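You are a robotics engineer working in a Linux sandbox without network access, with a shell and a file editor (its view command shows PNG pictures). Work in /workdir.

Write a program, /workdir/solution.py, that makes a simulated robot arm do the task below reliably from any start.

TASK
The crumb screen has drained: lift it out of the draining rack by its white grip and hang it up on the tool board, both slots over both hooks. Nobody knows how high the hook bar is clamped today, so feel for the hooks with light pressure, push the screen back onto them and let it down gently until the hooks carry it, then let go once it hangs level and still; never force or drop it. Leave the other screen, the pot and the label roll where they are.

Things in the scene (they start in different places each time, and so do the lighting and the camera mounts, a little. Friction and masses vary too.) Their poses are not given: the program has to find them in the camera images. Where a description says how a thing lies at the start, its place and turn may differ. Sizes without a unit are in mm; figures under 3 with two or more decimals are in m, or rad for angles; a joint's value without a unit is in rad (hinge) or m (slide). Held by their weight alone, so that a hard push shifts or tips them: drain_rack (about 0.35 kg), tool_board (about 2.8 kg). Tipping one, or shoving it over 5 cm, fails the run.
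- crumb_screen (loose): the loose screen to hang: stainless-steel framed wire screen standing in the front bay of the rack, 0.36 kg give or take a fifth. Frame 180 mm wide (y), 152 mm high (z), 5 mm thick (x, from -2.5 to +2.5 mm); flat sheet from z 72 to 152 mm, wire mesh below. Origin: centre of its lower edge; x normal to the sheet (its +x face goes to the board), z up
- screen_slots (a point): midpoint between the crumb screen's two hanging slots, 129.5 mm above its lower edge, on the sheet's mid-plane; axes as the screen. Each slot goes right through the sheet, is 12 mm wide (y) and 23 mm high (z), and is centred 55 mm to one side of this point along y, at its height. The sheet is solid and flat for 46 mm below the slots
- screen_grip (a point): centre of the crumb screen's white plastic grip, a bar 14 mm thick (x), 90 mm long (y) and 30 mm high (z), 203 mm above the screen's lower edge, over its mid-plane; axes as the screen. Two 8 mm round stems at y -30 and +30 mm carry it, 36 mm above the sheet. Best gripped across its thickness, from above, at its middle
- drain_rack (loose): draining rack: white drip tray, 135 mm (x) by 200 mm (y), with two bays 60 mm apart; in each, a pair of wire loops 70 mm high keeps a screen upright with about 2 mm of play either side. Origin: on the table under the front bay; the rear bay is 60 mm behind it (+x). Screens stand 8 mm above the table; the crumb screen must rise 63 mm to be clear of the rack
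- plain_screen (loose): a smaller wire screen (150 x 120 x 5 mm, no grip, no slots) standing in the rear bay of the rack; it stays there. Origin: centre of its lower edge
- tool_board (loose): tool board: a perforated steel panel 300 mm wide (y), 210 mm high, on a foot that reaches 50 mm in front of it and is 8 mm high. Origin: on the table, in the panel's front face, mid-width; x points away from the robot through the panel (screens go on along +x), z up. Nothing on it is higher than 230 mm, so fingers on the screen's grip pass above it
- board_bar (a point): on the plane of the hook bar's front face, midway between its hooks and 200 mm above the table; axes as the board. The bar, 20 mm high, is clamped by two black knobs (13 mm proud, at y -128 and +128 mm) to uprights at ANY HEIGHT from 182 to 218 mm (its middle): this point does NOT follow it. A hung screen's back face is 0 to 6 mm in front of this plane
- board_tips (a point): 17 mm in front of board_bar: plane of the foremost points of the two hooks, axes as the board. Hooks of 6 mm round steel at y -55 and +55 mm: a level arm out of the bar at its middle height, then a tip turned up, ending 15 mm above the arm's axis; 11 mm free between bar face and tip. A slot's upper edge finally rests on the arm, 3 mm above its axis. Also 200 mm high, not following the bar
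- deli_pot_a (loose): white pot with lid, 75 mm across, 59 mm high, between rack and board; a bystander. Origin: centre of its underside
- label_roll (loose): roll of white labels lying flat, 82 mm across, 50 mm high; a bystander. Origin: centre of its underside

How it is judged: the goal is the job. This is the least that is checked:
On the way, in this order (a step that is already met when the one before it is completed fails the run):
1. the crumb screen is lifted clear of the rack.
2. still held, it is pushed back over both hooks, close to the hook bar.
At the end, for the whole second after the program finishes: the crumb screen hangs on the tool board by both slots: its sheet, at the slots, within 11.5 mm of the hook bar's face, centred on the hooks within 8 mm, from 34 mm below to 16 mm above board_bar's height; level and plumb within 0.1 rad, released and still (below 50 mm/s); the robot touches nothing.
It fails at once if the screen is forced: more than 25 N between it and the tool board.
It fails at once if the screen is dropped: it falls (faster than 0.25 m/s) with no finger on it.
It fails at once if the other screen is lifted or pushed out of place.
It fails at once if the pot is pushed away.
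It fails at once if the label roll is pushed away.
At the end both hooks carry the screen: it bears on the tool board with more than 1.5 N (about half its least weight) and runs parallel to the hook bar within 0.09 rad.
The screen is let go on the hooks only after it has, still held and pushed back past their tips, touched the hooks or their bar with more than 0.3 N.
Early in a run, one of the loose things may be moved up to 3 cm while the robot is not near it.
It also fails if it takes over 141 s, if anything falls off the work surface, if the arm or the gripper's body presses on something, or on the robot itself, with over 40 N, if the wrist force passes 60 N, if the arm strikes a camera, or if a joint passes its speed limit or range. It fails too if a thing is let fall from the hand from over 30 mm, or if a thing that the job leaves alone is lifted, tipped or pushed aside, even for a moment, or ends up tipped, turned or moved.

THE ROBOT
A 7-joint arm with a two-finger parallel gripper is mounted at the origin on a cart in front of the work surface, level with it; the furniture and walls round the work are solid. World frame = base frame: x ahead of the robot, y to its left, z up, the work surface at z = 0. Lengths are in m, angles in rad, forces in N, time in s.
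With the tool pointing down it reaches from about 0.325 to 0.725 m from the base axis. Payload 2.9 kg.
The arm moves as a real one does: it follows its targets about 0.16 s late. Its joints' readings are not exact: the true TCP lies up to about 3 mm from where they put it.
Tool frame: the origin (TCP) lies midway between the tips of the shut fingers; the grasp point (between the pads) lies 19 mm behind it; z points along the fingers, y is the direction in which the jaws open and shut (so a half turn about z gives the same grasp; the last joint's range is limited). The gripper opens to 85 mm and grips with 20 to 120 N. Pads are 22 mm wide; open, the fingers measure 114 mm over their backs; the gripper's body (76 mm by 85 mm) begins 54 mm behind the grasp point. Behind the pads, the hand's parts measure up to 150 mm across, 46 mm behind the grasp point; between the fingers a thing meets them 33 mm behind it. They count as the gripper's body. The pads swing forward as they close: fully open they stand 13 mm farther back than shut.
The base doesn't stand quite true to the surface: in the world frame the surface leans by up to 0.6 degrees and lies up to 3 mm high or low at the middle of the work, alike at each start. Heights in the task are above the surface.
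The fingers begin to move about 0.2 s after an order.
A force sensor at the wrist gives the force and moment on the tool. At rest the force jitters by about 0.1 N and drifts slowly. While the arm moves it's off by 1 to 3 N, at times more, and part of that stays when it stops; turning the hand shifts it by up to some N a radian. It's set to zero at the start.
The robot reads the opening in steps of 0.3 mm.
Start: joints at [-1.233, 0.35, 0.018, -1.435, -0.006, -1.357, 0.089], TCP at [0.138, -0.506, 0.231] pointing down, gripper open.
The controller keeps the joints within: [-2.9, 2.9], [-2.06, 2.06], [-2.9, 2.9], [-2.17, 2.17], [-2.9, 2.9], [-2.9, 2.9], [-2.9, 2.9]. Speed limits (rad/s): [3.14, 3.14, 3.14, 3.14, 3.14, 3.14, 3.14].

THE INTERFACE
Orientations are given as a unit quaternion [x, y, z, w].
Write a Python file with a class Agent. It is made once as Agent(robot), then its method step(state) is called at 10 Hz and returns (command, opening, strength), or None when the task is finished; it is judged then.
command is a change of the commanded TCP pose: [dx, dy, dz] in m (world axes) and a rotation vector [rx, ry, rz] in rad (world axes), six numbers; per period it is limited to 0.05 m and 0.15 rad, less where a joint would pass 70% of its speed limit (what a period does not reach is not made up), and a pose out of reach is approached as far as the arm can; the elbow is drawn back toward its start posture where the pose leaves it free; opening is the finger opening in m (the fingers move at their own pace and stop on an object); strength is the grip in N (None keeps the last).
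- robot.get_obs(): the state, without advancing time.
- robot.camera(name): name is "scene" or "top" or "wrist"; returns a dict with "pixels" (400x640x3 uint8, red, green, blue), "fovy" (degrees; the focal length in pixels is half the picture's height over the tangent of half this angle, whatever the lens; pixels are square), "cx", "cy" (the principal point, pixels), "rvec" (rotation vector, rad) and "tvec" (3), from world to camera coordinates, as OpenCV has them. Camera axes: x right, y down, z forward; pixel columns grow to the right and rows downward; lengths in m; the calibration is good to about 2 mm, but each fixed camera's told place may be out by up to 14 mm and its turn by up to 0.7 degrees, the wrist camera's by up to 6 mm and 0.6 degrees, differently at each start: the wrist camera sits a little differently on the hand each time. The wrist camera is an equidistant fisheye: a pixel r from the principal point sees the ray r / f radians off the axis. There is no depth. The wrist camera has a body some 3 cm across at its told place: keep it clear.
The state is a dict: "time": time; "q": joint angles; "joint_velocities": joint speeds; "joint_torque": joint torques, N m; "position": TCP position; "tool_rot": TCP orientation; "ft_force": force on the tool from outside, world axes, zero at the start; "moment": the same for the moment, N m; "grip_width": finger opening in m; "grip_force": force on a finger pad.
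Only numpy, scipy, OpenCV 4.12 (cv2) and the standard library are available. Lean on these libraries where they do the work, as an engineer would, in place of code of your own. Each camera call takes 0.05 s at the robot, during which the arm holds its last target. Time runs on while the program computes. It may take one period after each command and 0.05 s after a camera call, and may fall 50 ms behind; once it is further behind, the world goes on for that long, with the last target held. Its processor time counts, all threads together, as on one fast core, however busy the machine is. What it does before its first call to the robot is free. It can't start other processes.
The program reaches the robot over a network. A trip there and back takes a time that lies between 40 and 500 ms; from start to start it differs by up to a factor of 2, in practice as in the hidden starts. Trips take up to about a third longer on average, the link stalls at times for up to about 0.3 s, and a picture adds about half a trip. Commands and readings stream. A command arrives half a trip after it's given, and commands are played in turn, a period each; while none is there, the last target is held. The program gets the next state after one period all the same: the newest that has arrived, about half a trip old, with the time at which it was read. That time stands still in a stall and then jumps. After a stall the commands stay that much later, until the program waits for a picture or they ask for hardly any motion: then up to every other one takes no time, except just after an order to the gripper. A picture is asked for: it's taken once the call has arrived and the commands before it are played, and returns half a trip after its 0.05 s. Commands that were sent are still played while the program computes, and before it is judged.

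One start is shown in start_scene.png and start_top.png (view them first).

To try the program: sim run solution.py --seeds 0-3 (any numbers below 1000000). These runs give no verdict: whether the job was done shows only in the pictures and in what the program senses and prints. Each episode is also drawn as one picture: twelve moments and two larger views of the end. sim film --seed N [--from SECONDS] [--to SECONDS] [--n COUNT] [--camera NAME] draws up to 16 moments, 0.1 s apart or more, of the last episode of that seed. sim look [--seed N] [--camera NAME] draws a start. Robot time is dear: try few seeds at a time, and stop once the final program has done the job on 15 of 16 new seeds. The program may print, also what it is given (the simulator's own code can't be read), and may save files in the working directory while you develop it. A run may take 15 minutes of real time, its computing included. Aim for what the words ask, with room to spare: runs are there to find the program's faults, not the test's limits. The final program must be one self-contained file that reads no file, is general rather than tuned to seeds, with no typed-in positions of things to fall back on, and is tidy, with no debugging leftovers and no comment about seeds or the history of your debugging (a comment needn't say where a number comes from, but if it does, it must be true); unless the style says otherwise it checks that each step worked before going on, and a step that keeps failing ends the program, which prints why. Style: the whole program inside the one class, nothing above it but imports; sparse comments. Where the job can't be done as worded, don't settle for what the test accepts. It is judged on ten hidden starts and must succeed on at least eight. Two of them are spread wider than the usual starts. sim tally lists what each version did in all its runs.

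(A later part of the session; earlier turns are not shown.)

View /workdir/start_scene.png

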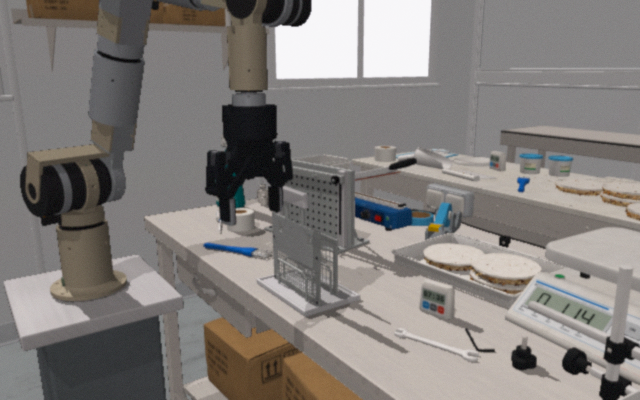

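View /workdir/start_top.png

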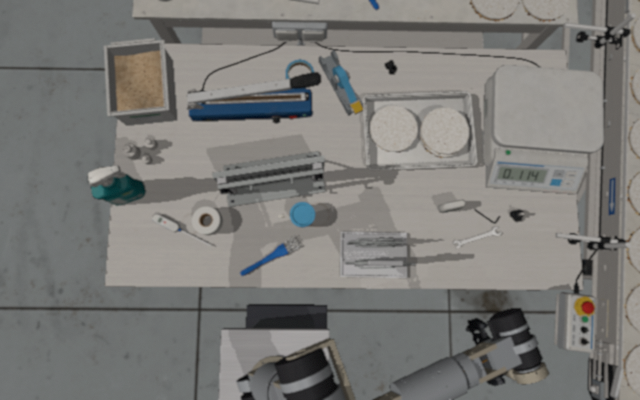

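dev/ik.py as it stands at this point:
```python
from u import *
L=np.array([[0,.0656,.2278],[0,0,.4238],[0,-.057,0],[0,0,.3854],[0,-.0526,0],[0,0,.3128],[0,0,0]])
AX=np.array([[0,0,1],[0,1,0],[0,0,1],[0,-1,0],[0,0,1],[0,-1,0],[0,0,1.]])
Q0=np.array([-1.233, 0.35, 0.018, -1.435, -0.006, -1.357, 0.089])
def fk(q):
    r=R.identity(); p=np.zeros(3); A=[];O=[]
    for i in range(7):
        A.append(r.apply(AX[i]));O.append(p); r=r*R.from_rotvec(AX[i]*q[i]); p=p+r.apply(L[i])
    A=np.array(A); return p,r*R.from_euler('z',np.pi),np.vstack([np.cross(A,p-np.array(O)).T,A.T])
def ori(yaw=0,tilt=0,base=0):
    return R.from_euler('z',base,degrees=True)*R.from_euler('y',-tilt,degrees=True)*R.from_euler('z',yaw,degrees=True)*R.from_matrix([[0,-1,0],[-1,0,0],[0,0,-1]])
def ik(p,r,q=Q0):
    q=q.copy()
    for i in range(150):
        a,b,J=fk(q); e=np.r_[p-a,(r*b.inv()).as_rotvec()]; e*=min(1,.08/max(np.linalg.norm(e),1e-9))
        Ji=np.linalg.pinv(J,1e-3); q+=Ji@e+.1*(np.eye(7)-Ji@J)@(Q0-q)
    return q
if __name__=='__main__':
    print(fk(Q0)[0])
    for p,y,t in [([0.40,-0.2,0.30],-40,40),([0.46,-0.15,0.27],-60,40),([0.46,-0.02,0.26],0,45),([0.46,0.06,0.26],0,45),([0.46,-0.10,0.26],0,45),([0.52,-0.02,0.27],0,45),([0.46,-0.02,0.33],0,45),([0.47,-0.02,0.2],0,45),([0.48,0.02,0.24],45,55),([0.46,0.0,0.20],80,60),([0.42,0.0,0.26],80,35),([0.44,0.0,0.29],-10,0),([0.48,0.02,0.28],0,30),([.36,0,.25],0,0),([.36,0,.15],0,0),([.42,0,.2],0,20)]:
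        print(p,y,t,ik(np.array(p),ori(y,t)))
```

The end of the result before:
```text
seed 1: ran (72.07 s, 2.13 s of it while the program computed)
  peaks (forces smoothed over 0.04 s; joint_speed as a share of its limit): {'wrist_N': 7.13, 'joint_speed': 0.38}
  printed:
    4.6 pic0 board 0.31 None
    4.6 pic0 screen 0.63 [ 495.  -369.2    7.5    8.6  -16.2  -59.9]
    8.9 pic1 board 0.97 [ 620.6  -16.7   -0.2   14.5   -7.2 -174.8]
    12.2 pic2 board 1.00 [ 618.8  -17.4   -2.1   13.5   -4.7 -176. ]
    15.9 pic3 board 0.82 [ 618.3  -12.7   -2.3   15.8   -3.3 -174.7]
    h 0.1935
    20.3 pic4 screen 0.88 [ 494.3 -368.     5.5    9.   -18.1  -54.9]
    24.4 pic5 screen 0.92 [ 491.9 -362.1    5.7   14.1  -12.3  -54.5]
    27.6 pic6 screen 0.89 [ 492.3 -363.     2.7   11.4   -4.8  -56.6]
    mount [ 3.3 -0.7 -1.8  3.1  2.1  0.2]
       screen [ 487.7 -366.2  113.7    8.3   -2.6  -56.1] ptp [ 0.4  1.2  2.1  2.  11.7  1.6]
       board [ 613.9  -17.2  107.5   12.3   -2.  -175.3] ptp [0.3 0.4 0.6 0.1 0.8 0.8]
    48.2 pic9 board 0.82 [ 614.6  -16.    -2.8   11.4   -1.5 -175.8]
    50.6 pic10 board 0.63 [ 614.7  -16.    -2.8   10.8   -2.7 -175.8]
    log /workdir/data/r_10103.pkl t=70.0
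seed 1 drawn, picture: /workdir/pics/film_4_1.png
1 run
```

```bash
cd /workdir; python3 -c "import matplotlib; print('mpl')"; cat > dev/tr.py <<'E'
import pickle,sys
exec(open('solution.py').read())
np.set_printoptions(precision=2,suppress=True,linewidth=170,sign=' ',floatmode='fixed')
a=Agent(None); L,P=pickle.load(open(sys.argv[1],'rb'))
t0,t1,k=map(float,sys.argv[2:5])
for st,tg,ph,B,H in L[::int(k)]:
    if t0<=st['time']<=t1:
        if B is None or H is None: f=lambda T:T[:3,3]*1e3; F=st['ft_force']; M=st['moment']
        else: f=lambda T:a.apply(np.linalg.inv(B)@T@H,(0,0,a.SLOT_Z))*1e3; F=st['ft_force']@B[:3,:3]; M=st['moment']@B[:3,:3]
        print('%.2f'%st['time'],ph[-16:],f(tg),f(a.tool(st)),F,M*10,'%.1f %.0f'%(st['grip_width']*1e3,st['grip_force']))
E
python3 dev/tr.py data/r_10103.pkl 30 41 3; python3 dev/tr.py data/r_10103.pkl 52 71 2; python3 -c "
import pickle,cv2,numpy as np
L,P=pickle.load(open('data/r_10103.pkl','rb'))
I=[p['c']['pixels'][...,::-1] for p in P]; del I[2]
cv2.imwrite('m.png',np.vstack([np.hstack(I[i:i+3]) for i in range(0,12,3)]))"
```

View /workdir/m.png

```text
30.26 pick/settle/wait [ 487.48 -366.81  252.65] [ 488.19 -367.55  254.22] [-0.20  0.11  0.16] [-0.12 -0.01  0.06] 49.9 0
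30.56 pick/move [ 487.48 -366.81  245.89] [ 488.49 -367.23  254.14] [-0.00  0.30  0.14] [-0.07 -0.02 -0.15] 49.9 0
30.87 pick/move [ 487.48 -366.81  229.77] [ 488.66 -367.04  254.13] [-0.02  0.23  0.12] [ 0.06  0.00  0.18] 49.9 0
31.16 pick/move [ 487.48 -366.81  210.53] [ 489.29 -367.74  249.83] [-0.22  0.04 -0.11] [-0.01  0.06 -0.02] 49.9 0
31.47 pick/move [ 487.48 -366.81  194.41] [ 487.84 -368.62  232.92] [-0.03  0.22  0.46] [-0.00  0.01  0.07] 49.9 0
31.77 pick/move [ 487.48 -366.81  187.65] [ 487.51 -368.65  213.85] [ 0.16 -0.21  0.07] [-0.04  0.06  0.14] 49.9 0
32.07 pick/settle/wait [ 487.48 -366.81  187.65] [ 488.01 -367.83  197.52] [ 0.14  0.02 -0.19] [-0.01  0.05  0.14] 49.9 0
32.37 pick/settle/wait [ 487.48 -366.81  187.65] [ 488.08 -367.68  189.87] [-0.01  0.17  0.07] [ 0.04  0.15 -0.08] 49.9 0
32.67 pick/wait [ 487.48 -366.81  187.65] [ 488.08 -367.71  189.15] [-0.14  0.05  0.36] [-0.27  0.01  0.06] 49.9 0
32.97 pick/wait [ 487.48 -366.81  187.65] [ 488.13 -367.68  189.11] [-0.21 -0.01  0.48] [-0.17  0.09  0.01] 49.9 0
33.27 pick/wait [ 487.48 -366.81  187.65] [ 488.09 -367.68  189.10] [-0.10 -0.03  0.30] [ 0.04  0.04  0.05] 47.5 0
33.57 pick/wait [ 487.48 -366.81  187.65] [ 488.09 -367.72  189.11] [-0.30  0.06  0.39] [-0.09  0.05  0.03] 32.1 0
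33.85 pick/wait [ 487.48 -366.81  187.65] [ 488.10 -367.69  189.10] [-0.06  0.02  0.33] [-0.15 -0.02 -0.02] 24.9 0
34.17 pick/wait [ 487.48 -366.81  187.65] [ 487.87 -367.60  189.12] [-0.67 -0.59  0.22] [-0.35  0.46  0.04] 14.6 0
34.47 pick/wait [ 487.48 -366.81  187.65] [ 487.63 -367.46  189.26] [-0.32 -0.54  2.49] [-0.83  0.45 -0.45] 13.1 69
34.76 pick/wait [ 487.48 -366.81  187.65] [ 487.62 -367.50  189.28] [-0.28 -0.37  2.64] [-0.53  0.27 -0.22] 13.1 69
35.05 pick/wait [ 487.48 -366.81  187.65] [ 487.60 -367.52  189.25] [-0.31 -0.40  2.61] [-0.76  0.34 -0.25] 13.1 69
35.36 pick/move [ 487.48 -366.81  187.93] [ 487.59 -367.51  189.25] [-0.21 -0.34  2.69] [-0.63  0.29 -0.25] 13.1 69
36.29 pick/move [ 487.47 -366.84  191.80] [ 487.62 -367.51  189.27] [-0.31 -0.24  2.82] [-0.48  0.41 -0.26] 13.1 69
36.58 pick/move [ 487.45 -366.91  199.39] [ 487.58 -367.50  189.22] [-0.26 -0.36  2.70] [-0.67  0.35 -0.30] 13.1 69
36.89 pick/move [ 487.42 -366.99  209.63] [ 486.98 -367.21  189.46] [-0.60 -1.07 -3.98] [-3.39 -0.11 -0.18] 13.1 68
37.17 pick/move [ 487.38 -367.09  221.47] [ 487.08 -367.57  195.55] [ 0.19  0.15 -4.26] [-0.44 -0.11  0.10] 13.1 68
37.49 pick/move [ 487.35 -367.19  233.84] [ 488.84 -366.47  209.22] [ 0.22  0.08 -3.78] [-0.13  0.22  0.07] 13.1 68
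37.79 pick/move [ 487.31 -367.29  245.68] [ 488.31 -367.43  221.69] [ 0.12  0.10 -3.96] [-0.07  0.14  0.12] 13.1 68
38.09 pick/move [ 487.28 -367.37  255.92] [ 488.01 -367.99  234.13] [-0.23  0.00 -3.94] [ 0.00  0.15  0.10] 13.1 68
38.39 pick/move [ 487.26 -367.43  263.51] [ 487.95 -368.14  245.99] [ 0.22 -0.32 -3.62] [-0.11  0.02  0.05] 13.1 68
38.69 pick/move [ 487.25 -367.47  267.37] [ 487.90 -368.25  256.39] [ 0.19  0.22 -3.66] [-0.09 -0.04  0.04] 13.1 68
38.99 pick/settle/wait [ 487.25 -367.47  267.65] [ 487.87 -368.31  264.14] [-0.01 -0.06 -3.62] [-0.07  0.03  0.05] 13.1 68
39.29 pick/settle/wait [ 487.25 -367.47  267.65] [ 487.85 -368.36  268.33] [-0.11  0.19 -3.71] [-0.05  0.07 -0.09] 13.1 68
39.59 experiment/move [ -63.78 -364.54  220.00] [ -62.86 -365.25  220.03] [-0.01  0.18 -3.66] [-0.16  0.10 -0.05] 13.1 68
40.48 experiment/move [ -63.76 -364.34  236.71] [ -62.85 -365.26  220.10] [-0.12  0.10 -3.68] [-0.02 -0.04  0.05] 13.1 68
40.77 experiment/move [ -63.74 -364.00  263.25] [ -62.87 -365.02  221.85] [-0.09  0.26 -4.01] [-0.24  0.00  0.00] 13.1 68
52.19 experiment/move [-83.26  -0.05 211.56] [-118.73   -0.55  213.11] [-0.11 -0.11 -3.34] [-0.13  0.42 -0.05] 13.1 68
52.39 experiment/move [-71.41  -0.03 211.53] [-108.29   -0.90  213.00] [-0.10  0.34 -3.52] [ 0.57  0.36 -0.00] 13.1 68
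52.59 experiment/move [-62.09  -0.01 211.51] [-95.81  -0.88 213.03] [-0.28 -0.45 -3.54] [-0.13  0.14  0.08] 13.1 68
52.79 experiment/move [-56.74  -0.00 211.50] [-83.36  -0.82 212.97] [-0.11 -0.04 -3.87] [-0.13  0.04 -0.06] 13.1 68
52.98 experiment/wait [-56.00  -0.00 211.50] [-72.21  -0.81 212.95] [ 0.20  0.29 -3.48] [-0.15  0.14  0.06] 13.1 68
53.17 experiment/wait [-56.00  -0.00 211.50] [-63.04  -0.77 212.89] [ 0.23  0.05 -3.60] [-0.14  0.15  0.00] 13.1 68
53.39 experiment/wait [-56.00  -0.00 211.50] [-56.84  -0.74 212.90] [-0.10 -0.16 -3.49] [-0.19  0.01  0.17] 13.1 68
53.59 experiment/wait [-56.00  -0.00 211.50] [-55.32  -0.69 212.95] [-0.28 -0.04 -3.66] [-0.14  0.17 -0.02] 13.1 68
53.79 experiment/wait [-56.00  -0.00 211.50] [-55.12  -0.66 212.98] [-0.35 -0.03 -3.63] [-0.22  0.31 -0.06] 13.1 68
53.98 experiment/wait [-56.00  -0.00 211.50] [-55.07  -0.71 212.94] [-0.34 -0.06 -3.54] [ 0.01  0.25 -0.09] 13.1 68
54.19 experiment/wait [-56.00  -0.00 211.50] [-54.98  -0.67 212.96] [-0.23 -0.14 -3.71] [-0.15  0.16 -0.12] 13.1 68
54.38 experiment/wait [-56.00  -0.00 211.50] [-54.93  -0.68 212.91] [-0.36 -0.06 -3.67] [-0.13  0.15 -0.14] 13.1 68
54.59 experiment/wait [-56.00  -0.00 211.50] [-54.86  -0.66 212.94] [-0.31 -0.04 -3.66] [-0.11  0.27 -0.10] 13.1 68
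54.79 experiment/wait [-56.00  -0.00 211.50] [-54.78  -0.64 212.94] [-0.31 -0.09 -3.71] [-0.08  0.01 -0.07] 13.1 68
54.99 experiment [-55.80  -0.00 211.50] [-54.76  -0.65 212.89] [-0.31 -0.07 -3.67] [-0.01  0.05  0.05] 13.1 68
55.79 experiment [-55.40  -0.00 211.50] [-54.66  -0.63 212.89] [-0.23 -0.03 -3.81] [-0.23  0.16 -0.01] 13.1 68
55.99 experiment [-55.00  -0.00 211.50] [-54.64  -0.62 212.88] [-0.25  0.02 -3.70] [-0.05  0.16 -0.24] 13.1 68
56.17 experiment [-54.60  -0.00 211.50] [-54.65  -0.59 212.89] [-0.29  0.01 -3.86] [-0.17  0.11  0.14] 13.1 68
56.38 experiment [-54.20  -0.00 211.50] [-54.59  -0.51 212.84] [-0.34 -0.04 -3.78] [-0.12  0.13  0.02] 13.1 68
56.58 experiment [-53.80  -0.00 211.50] [-54.46  -0.91 212.86] [-0.06 -0.04 -3.75] [-0.17  0.09  0.09] 13.1 68
56.77 experiment [-53.40  -0.00 211.50] [-54.81  -0.95 212.84] [-0.12  0.04 -3.68] [-0.05  0.13 -0.04] 13.1 68
56.98 experiment [-53.00  -0.00 211.50] [-54.71  -0.88 213.08] [-0.21 -0.20 -3.87] [ 0.05  0.30 -0.02] 13.1 68
57.18 experiment [-52.60  -0.00 211.50] [-53.26  -0.86 213.27] [-0.16  0.28 -3.81] [-0.09  0.20  0.02] 13.1 68
57.39 experiment [-52.20  -0.00 211.50] [-52.72  -0.73 212.96] [-0.01  0.07 -3.74] [-0.04  0.05  0.04] 13.1 68
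57.59 experiment [-51.80  -0.00 211.50] [-52.23  -0.61 212.87] [-0.16  0.18 -3.71] [-0.11  0.18 -0.08] 13.1 68
57.77 experiment [-51.40  -0.00 211.50] [-51.73  -0.88 212.95] [ 0.05  0.28 -3.61] [-0.16  0.11 -0.19] 13.1 68
57.98 experiment [-51.00  -0.00 211.50] [-51.33  -0.75 212.93] [-0.17  0.30 -3.46] [-0.16  0.13 -0.10] 13.1 68
58.17 experiment [-50.60  -0.00 211.50] [-50.98  -0.67 212.93] [-0.10  0.19 -3.47] [-0.12  0.09 -0.08] 13.1 68
58.39 experiment [-50.20  -0.00 211.50] [-50.56  -0.59 212.90] [-0.15  0.52 -3.66] [ 0.07  0.25 -0.03] 13.1 68
58.59 experiment [-49.80  -0.00 211.50] [-50.12  -0.84 212.95] [ 0.10  0.23 -3.57] [-0.02  0.12  0.01] 13.1 68
58.79 experiment [-49.40  -0.00 211.50] [-49.73  -0.73 212.94] [-0.03  0.11 -3.71] [-0.13  0.14  0.04] 13.1 68
58.98 experiment [-49.00  -0.00 211.50] [-49.39  -0.63 212.92] [-0.14  0.12 -3.91] [-0.02  0.15  0.06] 13.1 68
59.19 experiment [-48.60  -0.00 211.50] [-48.89  -0.84 212.95] [-0.04 -0.23 -3.68] [-0.18  0.16 -0.09] 13.1 68
59.39 experiment [-48.20  -0.00 211.50] [-48.52  -0.79 212.94] [-0.10  0.01 -3.71] [-0.11  0.16 -0.04] 13.1 68
59.59 experiment [-47.80  -0.00 211.50] [-48.11  -0.67 212.93] [ 0.05  0.01 -3.75] [-0.02  0.22  0.04] 13.1 68
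59.79 experiment [-47.40  -0.00 211.50] [-47.76  -0.60 212.94] [-0.06 -0.01 -3.85] [-0.03  0.15  0.01] 13.1 68
59.99 experiment [-47.00  -0.00 211.50] [-47.32  -0.92 212.95] [-0.05 -0.10 -3.82] [-0.21  0.38 -0.06] 13.1 68
60.19 experiment [-46.60  -0.00 211.50] [-47.17  -0.81 212.89] [-0.85 -0.15 -3.71] [-0.26  1.93 -0.60] 13.1 68
60.39 experiment [-46.20  -0.00 211.50] [-46.98  -0.81 212.80] [-1.61 -0.25 -3.61] [-0.64  4.22 -1.03] 13.1 68
60.58 experiment/wait [-46.20  -0.00 211.50] [-46.77  -0.75 212.77] [-2.73 -0.48 -3.50] [-0.88  6.82 -1.40] 13.1 68
60.77 experiment/wait [-46.20  -0.00 211.50] [-46.60  -0.77 212.70] [-4.21 -0.28 -3.15] [-0.65 10.75 -1.70] 13.1 68
60.99 experiment/wait [-46.20  -0.00 211.50] [-46.39  -0.75 212.69] [-5.79 -0.29 -2.77] [-1.14 14.78 -1.75] 13.1 68
61.18 experiment/wait [-46.20  -0.00 211.50] [-46.38  -0.73 212.64] [-5.75 -0.42 -2.63] [-1.01 14.97 -1.75] 13.1 69
61.39 experiment/wait [-46.20  -0.00 211.50] [-46.34  -0.72 212.65] [-5.90 -0.54 -2.62] [-1.14 14.93 -1.67] 13.1 69
61.58 experiment/wait [-46.20  -0.00 211.50] [-46.34  -0.71 212.63] [-5.93 -0.61 -2.70] [-1.26 15.08 -1.75] 13.1 69
61.79 experiment/wait [-46.20  -0.00 211.50] [-46.37  -0.73 212.60] [-5.91 -0.49 -2.74] [-1.42 15.04 -1.88] 13.1 69
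61.99 experiment/wait [-46.20  -0.00 211.50] [-46.37  -0.71 212.60] [-6.02 -0.58 -2.57] [-1.61 15.10 -1.65] 13.1 69
62.19 experiment/wait [-46.20  -0.00 211.50] [-46.34  -0.72 212.59] [-5.88 -0.59 -2.63] [-1.64 15.26 -1.82] 13.1 69
62.38 experiment/wait [-46.20  -0.00 211.50] [-46.33  -0.69 212.62] [-5.96 -0.61 -2.60] [-1.66 15.20 -1.70] 13.1 69
62.59 experiment [-46.20  -0.00 211.10] [-46.34  -0.67 212.60] [-5.90 -0.71 -2.62] [-1.72 15.27 -1.65] 13.1 69
62.79 experiment [-46.20  -0.00 210.70] [-46.37  -0.70 212.59] [-5.86 -0.59 -2.56] [-1.81 15.37 -1.71] 13.1 69
62.98 experiment [-46.20  -0.00 210.30] [-46.33  -0.70 212.59] [-5.93 -0.70 -2.82] [-1.59 15.42 -1.58] 13.1 69
63.18 experiment [-46.20  -0.00 209.90] [-46.34  -0.69 212.60] [-5.95 -0.69 -2.75] [-1.59 15.37 -1.69] 13.1 69
63.39 experiment [-46.20  -0.00 209.50] [-46.34  -0.71 212.59] [-5.87 -0.86 -2.76] [-1.58 15.34 -1.79] 13.1 69
63.59 experiment [-46.20  -0.00 209.10] [-46.35  -0.69 212.60] [-5.81 -0.67 -2.95] [-1.56 15.40 -1.69] 13.1 69
63.78 experiment [-46.20  -0.00 208.70] [-46.34  -0.67 212.59] [-5.73 -0.73 -2.77] [-1.67 15.33 -1.59] 13.1 69
63.99 experiment [-46.20  -0.00 208.30] [-46.34  -0.70 212.59] [-5.69 -0.55 -2.66] [-1.63 15.28 -1.57] 13.1 69
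64.18 experiment [-46.20  -0.00 207.90] [-46.33  -0.73 212.61] [-5.72 -0.67 -2.72] [-1.67 15.36 -1.68] 13.1 69
64.39 experiment [-46.20  -0.00 207.50] [-46.32  -0.71 212.63] [-5.80 -0.73 -2.65] [-1.66 15.34 -1.66] 13.1 69
64.58 experiment [-46.20  -0.00 207.10] [-46.23  -0.69 212.59] [-6.45 -1.10 -2.64] [-2.06 17.13 -1.67] 13.1 69
64.79 experiment [-46.20  -0.00 206.70] [-45.51  -0.70 212.24] [-5.93 -0.53 -2.39] [-1.39 15.85 -1.09] 13.1 69
64.99 experiment [-46.20  -0.00 206.30] [-45.44  -0.66 212.15] [-6.46 -0.51 -2.27] [-1.70 17.53 -1.05] 13.1 69
65.19 experiment [-46.20  -0.00 205.90] [-45.12  -0.57 211.81] [-5.70 -0.51 -2.50] [-1.62 15.41 -0.96] 13.1 69
65.38 experiment [-46.20  -0.00 205.50] [-45.12  -0.51 211.46] [-5.74 -0.33 -2.52] [-1.13 15.79 -0.81] 13.1 69
65.59 experiment [-46.20  -0.00 205.10] [-45.12  -0.49 211.12] [-5.93 -0.05 -2.43] [-0.99 15.83 -0.86] 13.1 69
65.79 experiment [-46.20  -0.00 204.70] [-45.08  -0.50 210.82] [-5.99 -0.18 -2.38] [-0.85 15.93 -1.10] 13.1 69
65.99 experiment [-46.20  -0.00 204.30] [-45.08  -0.49 210.46] [-6.01 -0.51 -2.15] [-0.61 15.96 -1.11] 13.1 69
66.17 experiment [-46.20  -0.00 203.90] [-45.07  -0.44 210.12] [-6.18 -0.19 -2.11] [-0.72 16.10 -0.95] 13.1 69
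66.38 experiment [-46.20  -0.00 203.50] [-45.08  -0.43 209.35] [-5.92 -0.15 -2.16] [-0.81 15.77 -0.93] 13.1 69
66.59 experiment [-46.20  -0.00 203.10] [-45.06  -0.44 208.95] [-5.96 -0.05 -2.12] [-0.61 15.97 -1.17] 13.1 69
66.79 experiment [-46.20  -0.00 202.70] [-45.05  -0.43 208.54] [-6.13 -0.03 -2.47] [-0.45 15.85 -1.00] 13.1 69
66.98 experiment [-46.20  -0.00 202.30] [-45.05  -0.40 208.17] [-6.18 -0.22 -2.30] [-0.76 16.17 -0.91] 13.1 69
67.19 experiment [-46.20  -0.00 201.90] [-45.03  -0.42 207.73] [-6.03 -0.15 -2.33] [-0.72 15.96 -1.06] 13.1 69
67.39 experiment [-46.20  -0.00 201.50] [-45.02  -0.41 207.35] [-6.12 -0.38 -2.23] [-0.68 16.00 -1.20] 13.1 69
67.58 experiment [-46.20  -0.00 201.10] [-45.04  -0.40 206.96] [-6.19 -0.29 -2.28] [-0.74 15.93 -0.98] 13.1 69
67.79 experiment [-46.20  -0.00 200.70] [-45.03  -0.37 206.54] [-6.13 -0.31 -2.35] [-0.64 16.03 -1.07] 13.1 69
67.98 experiment [-46.20  -0.00 200.30] [-45.03  -0.39 206.13] [-6.10 -0.20 -2.16] [-0.67 15.94 -1.00] 13.1 69
68.19 experiment [-46.20  -0.00 199.90] [-45.01  -0.39 205.71] [-5.86 -0.05 -2.23] [-0.74 15.91 -1.03] 13.1 69
68.38 experiment [-46.20  -0.00 199.50] [-45.00  -0.36 205.32] [-6.00 -0.02 -2.25] [-0.56 15.93 -1.05] 13.1 69
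68.59 experiment/wait [-46.20  -0.00 199.50] [-44.99  -0.30 204.88] [-5.96 -0.23 -2.13] [-0.68 15.90 -0.98] 13.1 69
68.79 experiment/wait [-46.20  -0.00 199.50] [-44.96  -0.34 204.48] [-6.07 -0.31 -2.44] [-0.56 15.85 -0.87] 13.1 69
68.98 experiment/wait [-46.20  -0.00 199.50] [-44.96  -0.34 204.08] [-6.10 -0.22 -2.45] [-0.72 15.56 -1.01] 13.1 69
69.19 experiment/wait [-46.20  -0.00 199.50] [-44.92  -0.30 203.95] [-6.01 -0.35 -2.60] [-0.64 15.41 -0.88] 13.1 69
69.39 experiment/wait [-46.20  -0.00 199.50] [-44.90  -0.30 203.92] [-5.96 -0.64 -2.65] [-0.78 15.42 -0.99] 13.1 69
69.59 experiment/wait [-46.20  -0.00 199.50] [-44.92  -0.32 203.91] [-6.01 -0.49 -2.60] [-0.71 15.33 -0.83] 13.1 68
69.78 experiment/wait [-46.20  -0.00 199.50] [-44.93  -0.35 203.93] [-5.99 -0.35 -2.53] [-0.73 15.35 -0.86] 13.1 68
69.99  [-46.20  -0.00 199.50] [-44.93  -0.32 203.92] [-5.96 -0.49 -2.60] [-0.80 15.38 -0.88] 13.1 69
Traceback (most recent call last):
  File "<string>", line 1, in <module>
    import matplotlib; print('mpl')
    ^^^^^^^^^^^^^^^^^
ModuleNotFoundError: No module named 'matplotlib'
```

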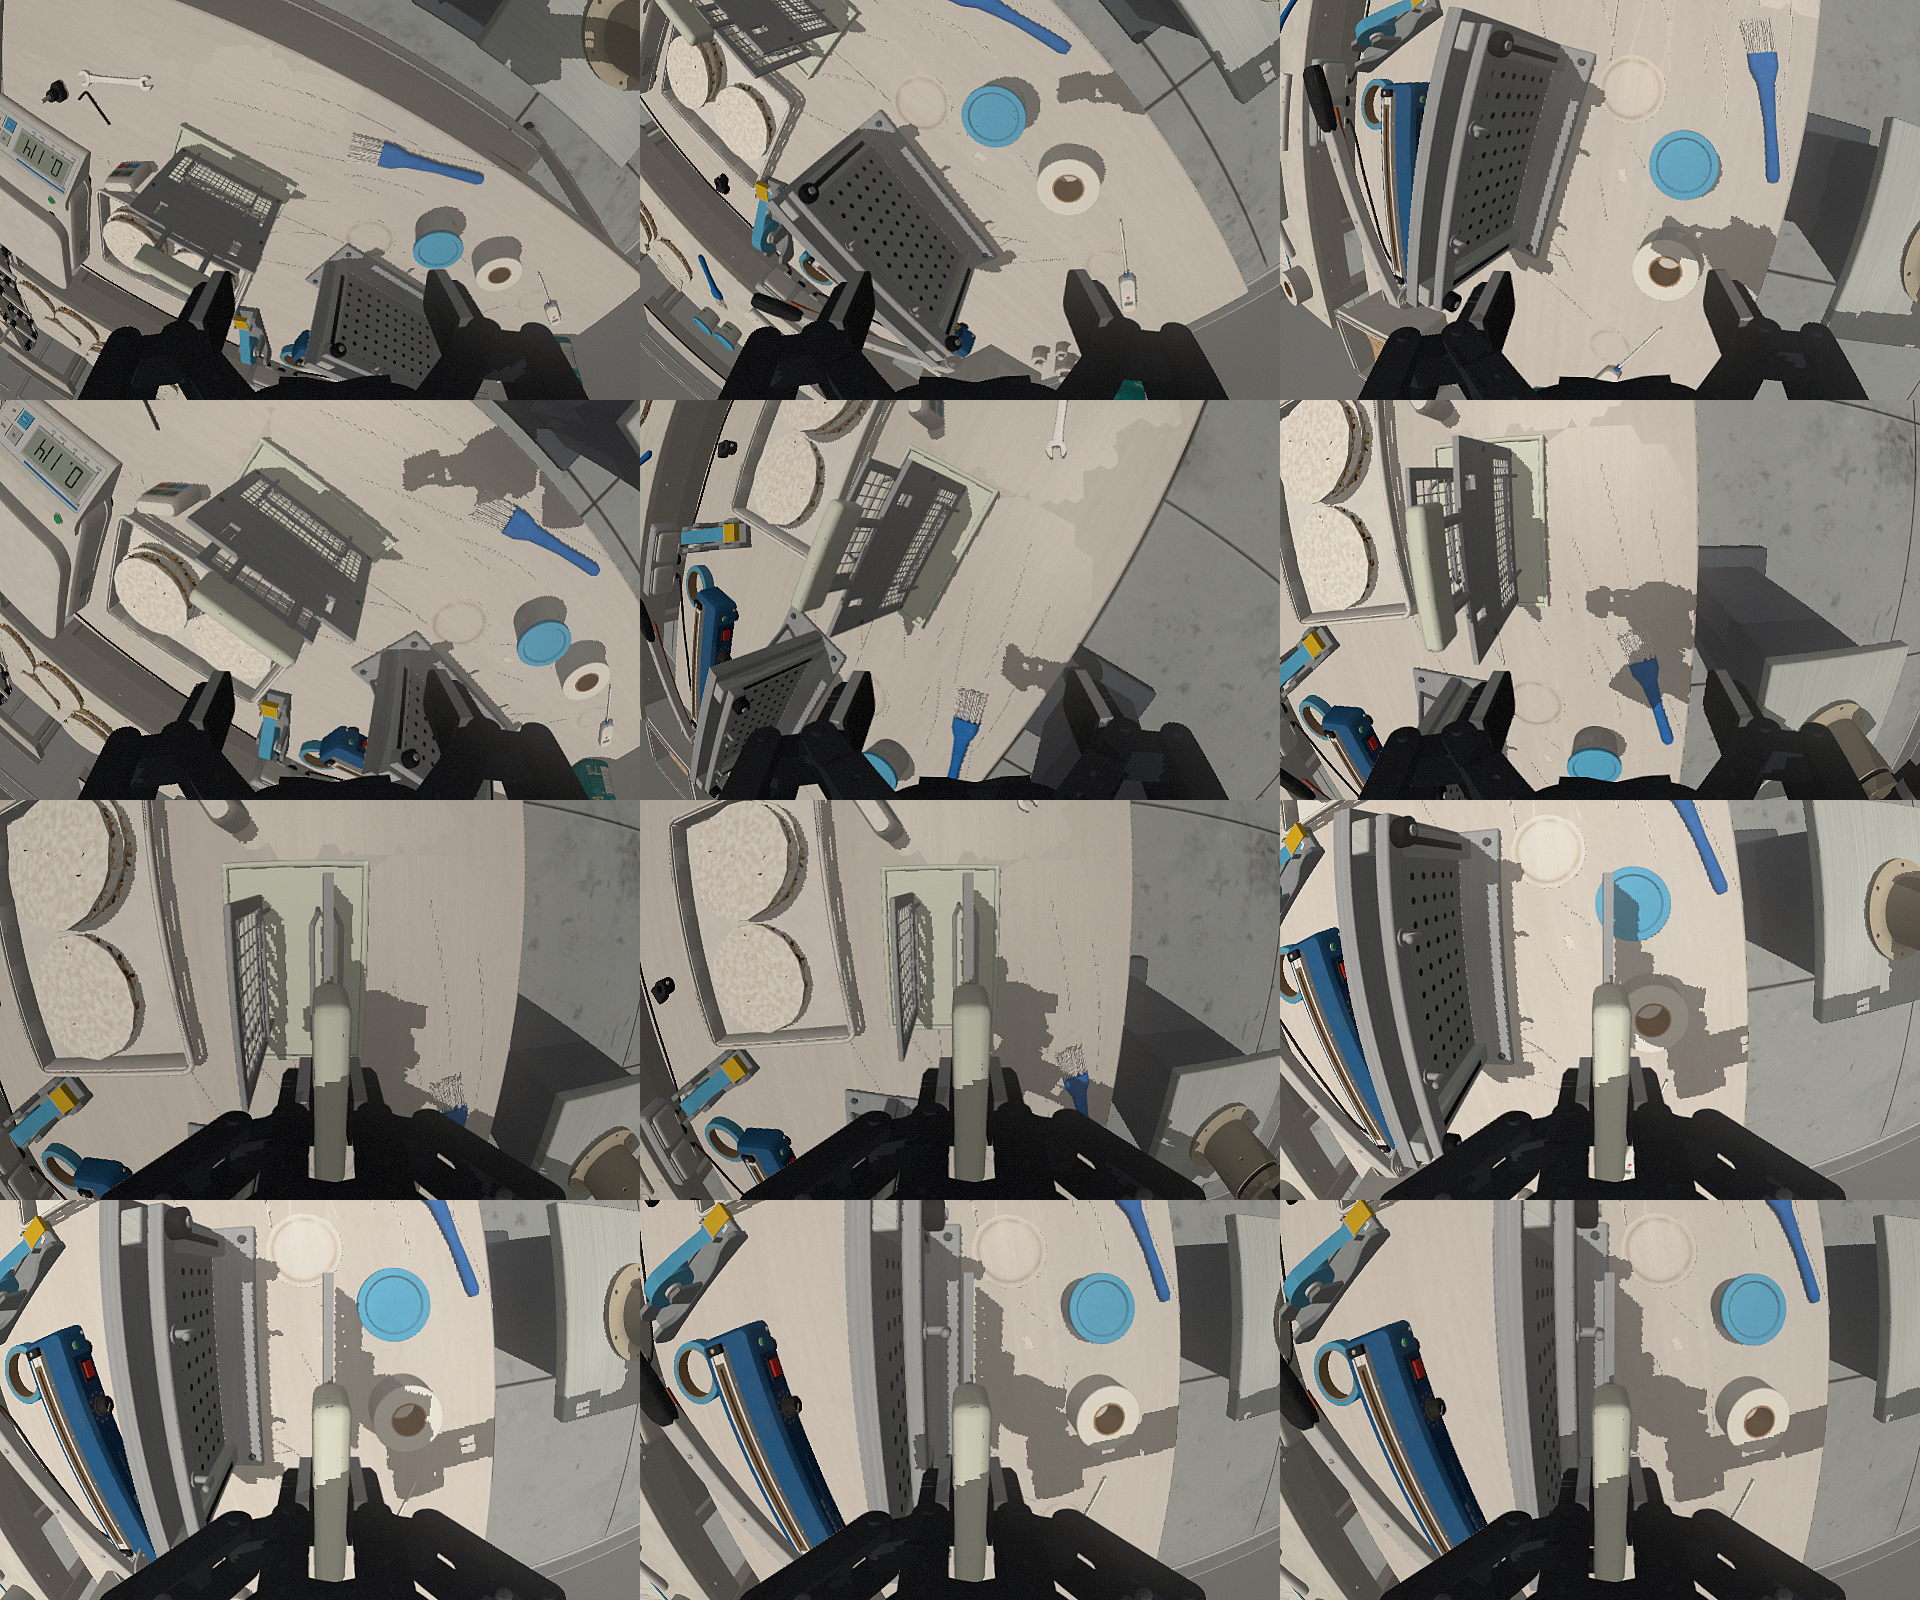

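```bash
cd /workdir; cat > dev/j.py <<'E'
from ik import *
import sys
np.set_printoptions(precision=1,suppress=True,linewidth=190,sign=' ',floatmode='fixed')
Lg,P=pickle.load(open(sys.argv[1],'rb')); t0,t1,k=map(float,sys.argv[2:5]); q0=None
for st,tg,ph,B,H in Lg[::int(k)]:
    if t0<=st['time']<=t1:
        if q0 is None: q0=st['q']; T0=tg; Ji=np.linalg.pinv(fk(q0)[2]); tau=st['joint_torque']
        dq=Ji@np.r_[tg[:3,3]-T0[:3,3],0,0,0]
        i=[0,1,3,5]
        print('%.1f'%st['time'],dq[i]*1e3,(st['q']-q0)[i]*1e3,(st['joint_torque']-tau)[i])
E
python3 dev/j.py data/r_10103.pkl 53.5 70 4
python3 - <<'E'
import pickle
exec(open('/workdir/solution.py').read())
np.set_printoptions(precision=1,suppress=True,linewidth=170)
a=Agent(None); L,P=pickle.load(open('/workdir/data/r_10103.pkl','rb'))
for p in P:
    l=[l for l in L if l[0]['time']<p['st']['time']][-1]; print(round(p['st']['time'],1),a.gap(l[1],a.tool(p['st']))*1e3)
A,B=[P[k]['c']['pixels'][20:300,190:380,::-1] for k in (11,12)]
cv2.imwrite('/workdir/m.png',cv2.resize(np.hstack([A,B]),None,fx=4,fy=4,interpolation=cv2.INTER_CUBIC))
E
```

View /workdir/m.png

```text
53.8 [ 0.0  0.0  0.0  0.0] [ 0.0  0.0  0.0  0.0] [ 0.0  0.0  0.0  0.0]
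54.2 [ 0.0  0.0  0.0  0.0] [-1.3 -0.0 -0.0  0.0] [ 0.0 -0.9 -0.7  0.0]
54.6 [ 0.0  0.0  0.0  0.0] [-2.4 -0.0  0.0 -0.0] [ 0.0 -2.9 -2.0  0.1]
55.0 [-0.1  0.5  0.7 -0.2] [-3.4  0.0 -0.0 -0.0] [ 0.0 -5.7 -3.8  0.2]
56.0 [-0.7  2.3  3.4 -1.1] [-4.4  0.0  0.0 -0.0] [  0.0 -15.0  -9.8   0.5]
56.4 [-1.3  4.2  6.1 -2.0] [-5.3  0.0 -0.0  0.0] [  0.0 -13.6  -8.6   0.2]
56.8 [-1.9  6.1  8.9 -2.8] [-6.4  0.0  0.0 -1.1] [ 0.0 -6.1 -2.9 -0.0]
57.2 [-2.4  8.0 11.6 -3.7] [-7.5  2.2  4.2 -1.8] [-0.0 -0.1  0.0 -0.2]
57.6 [-3.0  9.9 14.3 -4.6] [-8.6  5.4  8.0 -3.0] [ 0.0 -0.1  0.0 -0.0]
58.0 [-3.6 11.7 17.1 -5.4] [-9.6  7.1 10.7 -3.8] [ 0.0 -0.2  0.0 -0.0]
58.4 [-4.1 13.6 19.8 -6.3] [-10.6   9.0  13.4  -4.7] [ 0.0 -0.3  0.0 -0.0]
58.8 [-4.7 15.5 22.5 -7.2] [-11.5  10.7  16.0  -5.6] [ 0.0 -0.3  0.0 -0.0]
59.2 [-5.3 17.4 25.3 -8.0] [-12.4  12.5  18.6  -6.5] [-0.0 -0.4  0.0 -0.0]
59.6 [-5.8 19.2 28.0 -8.9] [-13.3  14.4  21.4  -7.4] [-0.0 -0.4  0.0 -0.0]
60.0 [-6.4 21.1 30.7 -9.8] [-14.2  16.1  24.0  -8.4] [ 0.1 -0.4  0.1  0.0]
60.4 [ -7.0  23.0  33.5 -10.6] [-15.0  17.9  26.4 -10.0] [ 0.0 -0.5  0.6  0.5]
60.8 [ -7.0  23.0  33.5 -10.6] [-15.7  19.7  28.6 -11.6] [-0.2 -0.4  1.6  1.2]
61.2 [ -7.0  23.0  33.5 -10.6] [-16.2  20.7  30.1 -12.7] [-0.2 -0.3  2.1  1.7]
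61.6 [ -7.0  23.0  33.5 -10.6] [-16.4  20.7  30.1 -12.6] [-0.2 -0.4  2.1  1.8]
62.0 [ -7.0  23.0  33.5 -10.6] [-16.7  20.7  30.1 -12.7] [-0.1 -0.5  2.0  1.7]
62.4 [ -7.0  23.0  33.5 -10.6] [-16.8  20.7  30.1 -12.7] [-0.1 -0.6  1.9  1.7]
62.8 [-6.8 23.2 31.7 -8.6] [-17.0  20.7  30.1 -12.7] [-0.1 -0.7  1.9  1.7]
63.2 [-6.7 23.5 30.0 -6.6] [-17.1  20.7  30.1 -12.7] [-0.1 -0.4  0.7  2.2]
63.6 [-6.5 23.7 28.2 -4.6] [-17.1  20.7  30.1 -12.7] [ 0.0  0.1 -1.4  3.0]
64.0 [-6.4 23.9 26.4 -2.6] [-17.1  20.7  30.1 -12.7] [ 0.1  0.5 -3.5  3.8]
64.4 [-6.2 24.2 24.7 -0.7] [-17.1  20.7  30.1 -12.7] [ 0.2  1.0 -5.6  4.6]
64.8 [-6.1 24.4 22.9  1.3] [-17.1  21.4  30.1 -10.5] [ 0.3 -0.3 -7.7  4.5]
65.2 [-5.9 24.6 21.2  3.3] [-17.1  21.6  29.2  -8.4] [ 0.4 -0.0 -8.5  4.4]
65.6 [-5.8 24.9 19.4  5.3] [-17.0  21.6  27.4  -6.4] [ 0.6  0.6 -8.5  4.4]
66.0 [-5.6 25.1 17.7  7.3] [-17.0  21.6  25.8  -4.5] [ 0.7  1.2 -8.5  4.5]
66.4 [-5.5 25.3 15.9  9.3] [-17.0  22.4  24.0  -2.5] [ 0.9 -0.2 -8.4  4.4]
66.8 [-5.4 25.6 14.2 11.3] [-17.0  22.6  22.3  -0.5] [ 1.1 -0.2 -8.4  4.4]
67.2 [-5.2 25.8 12.4 13.3] [-17.1  22.9  20.6   1.5] [ 1.3 -0.2 -8.4  4.4]
67.6 [-5.1 26.0 10.6 15.3] [-17.1  23.1  18.9   3.4] [ 1.5 -0.3 -8.5  4.4]
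68.0 [-4.9 26.3  8.9 17.3] [-17.0  23.4  17.1   5.4] [ 1.6 -0.3 -8.4  4.5]
68.4 [-4.8 26.5  7.1 19.3] [-17.0  23.7  15.4   7.3] [ 1.9 -0.3 -8.4  4.4]
68.8 [-4.8 26.5  7.1 19.3] [-17.0  24.0  13.7   9.4] [ 2.0 -0.3 -8.4  4.4]
69.2 [-4.8 26.5  7.1 19.3] [-17.0  24.2  12.7  10.7] [ 2.1 -0.5 -8.3  4.4]
69.6 [-4.8 26.5  7.1 19.3] [-17.0  24.3  12.6  10.7] [ 2.2 -0.5 -8.3  4.4]
70.0 [-4.8 26.5  7.1 19.3] [-17.0  24.2  12.6  10.7] [ 2.2 -0.5 -8.3  4.4]
4.6 [-5.   0.3 -1.1  6.9  2.  -5.4]
8.9 [ 0.5 -0.9  1.2 -2.1 -2.2  0.2]
12.2 [ 0.7 -0.9  1.3 -1.9 -2.8  0.3]
15.9 [ 0.7 -0.5  1.5  0.5 -3.2  2.4]
20.3 [ 0.6 -0.8  1.5 -2.3 -2.2  0.2]
24.4 [ 0.5 -0.9  1.5  1.  -2.5  1.6]
27.6 [ 1.2 -0.2  1.3  0.9 -3.4  1.7]
35.4 [ 0.1 -0.7  1.6  1.  -1.7  0.8]
39.6 [ 0.6 -0.9  1.4  0.4 -3.1  1. ]
48.2 [-0.4 -1.   0.4 -0.3 -0.4  0.9]
50.6 [ 0.7 -0.9  1.4  0.9 -3.2  0.4]
55.0 [ 0.9 -0.9  1.4  0.  -3.3  0.9]
70.0 [ 1.  -0.6  4.4  0.6 -2.8  1.3]
```

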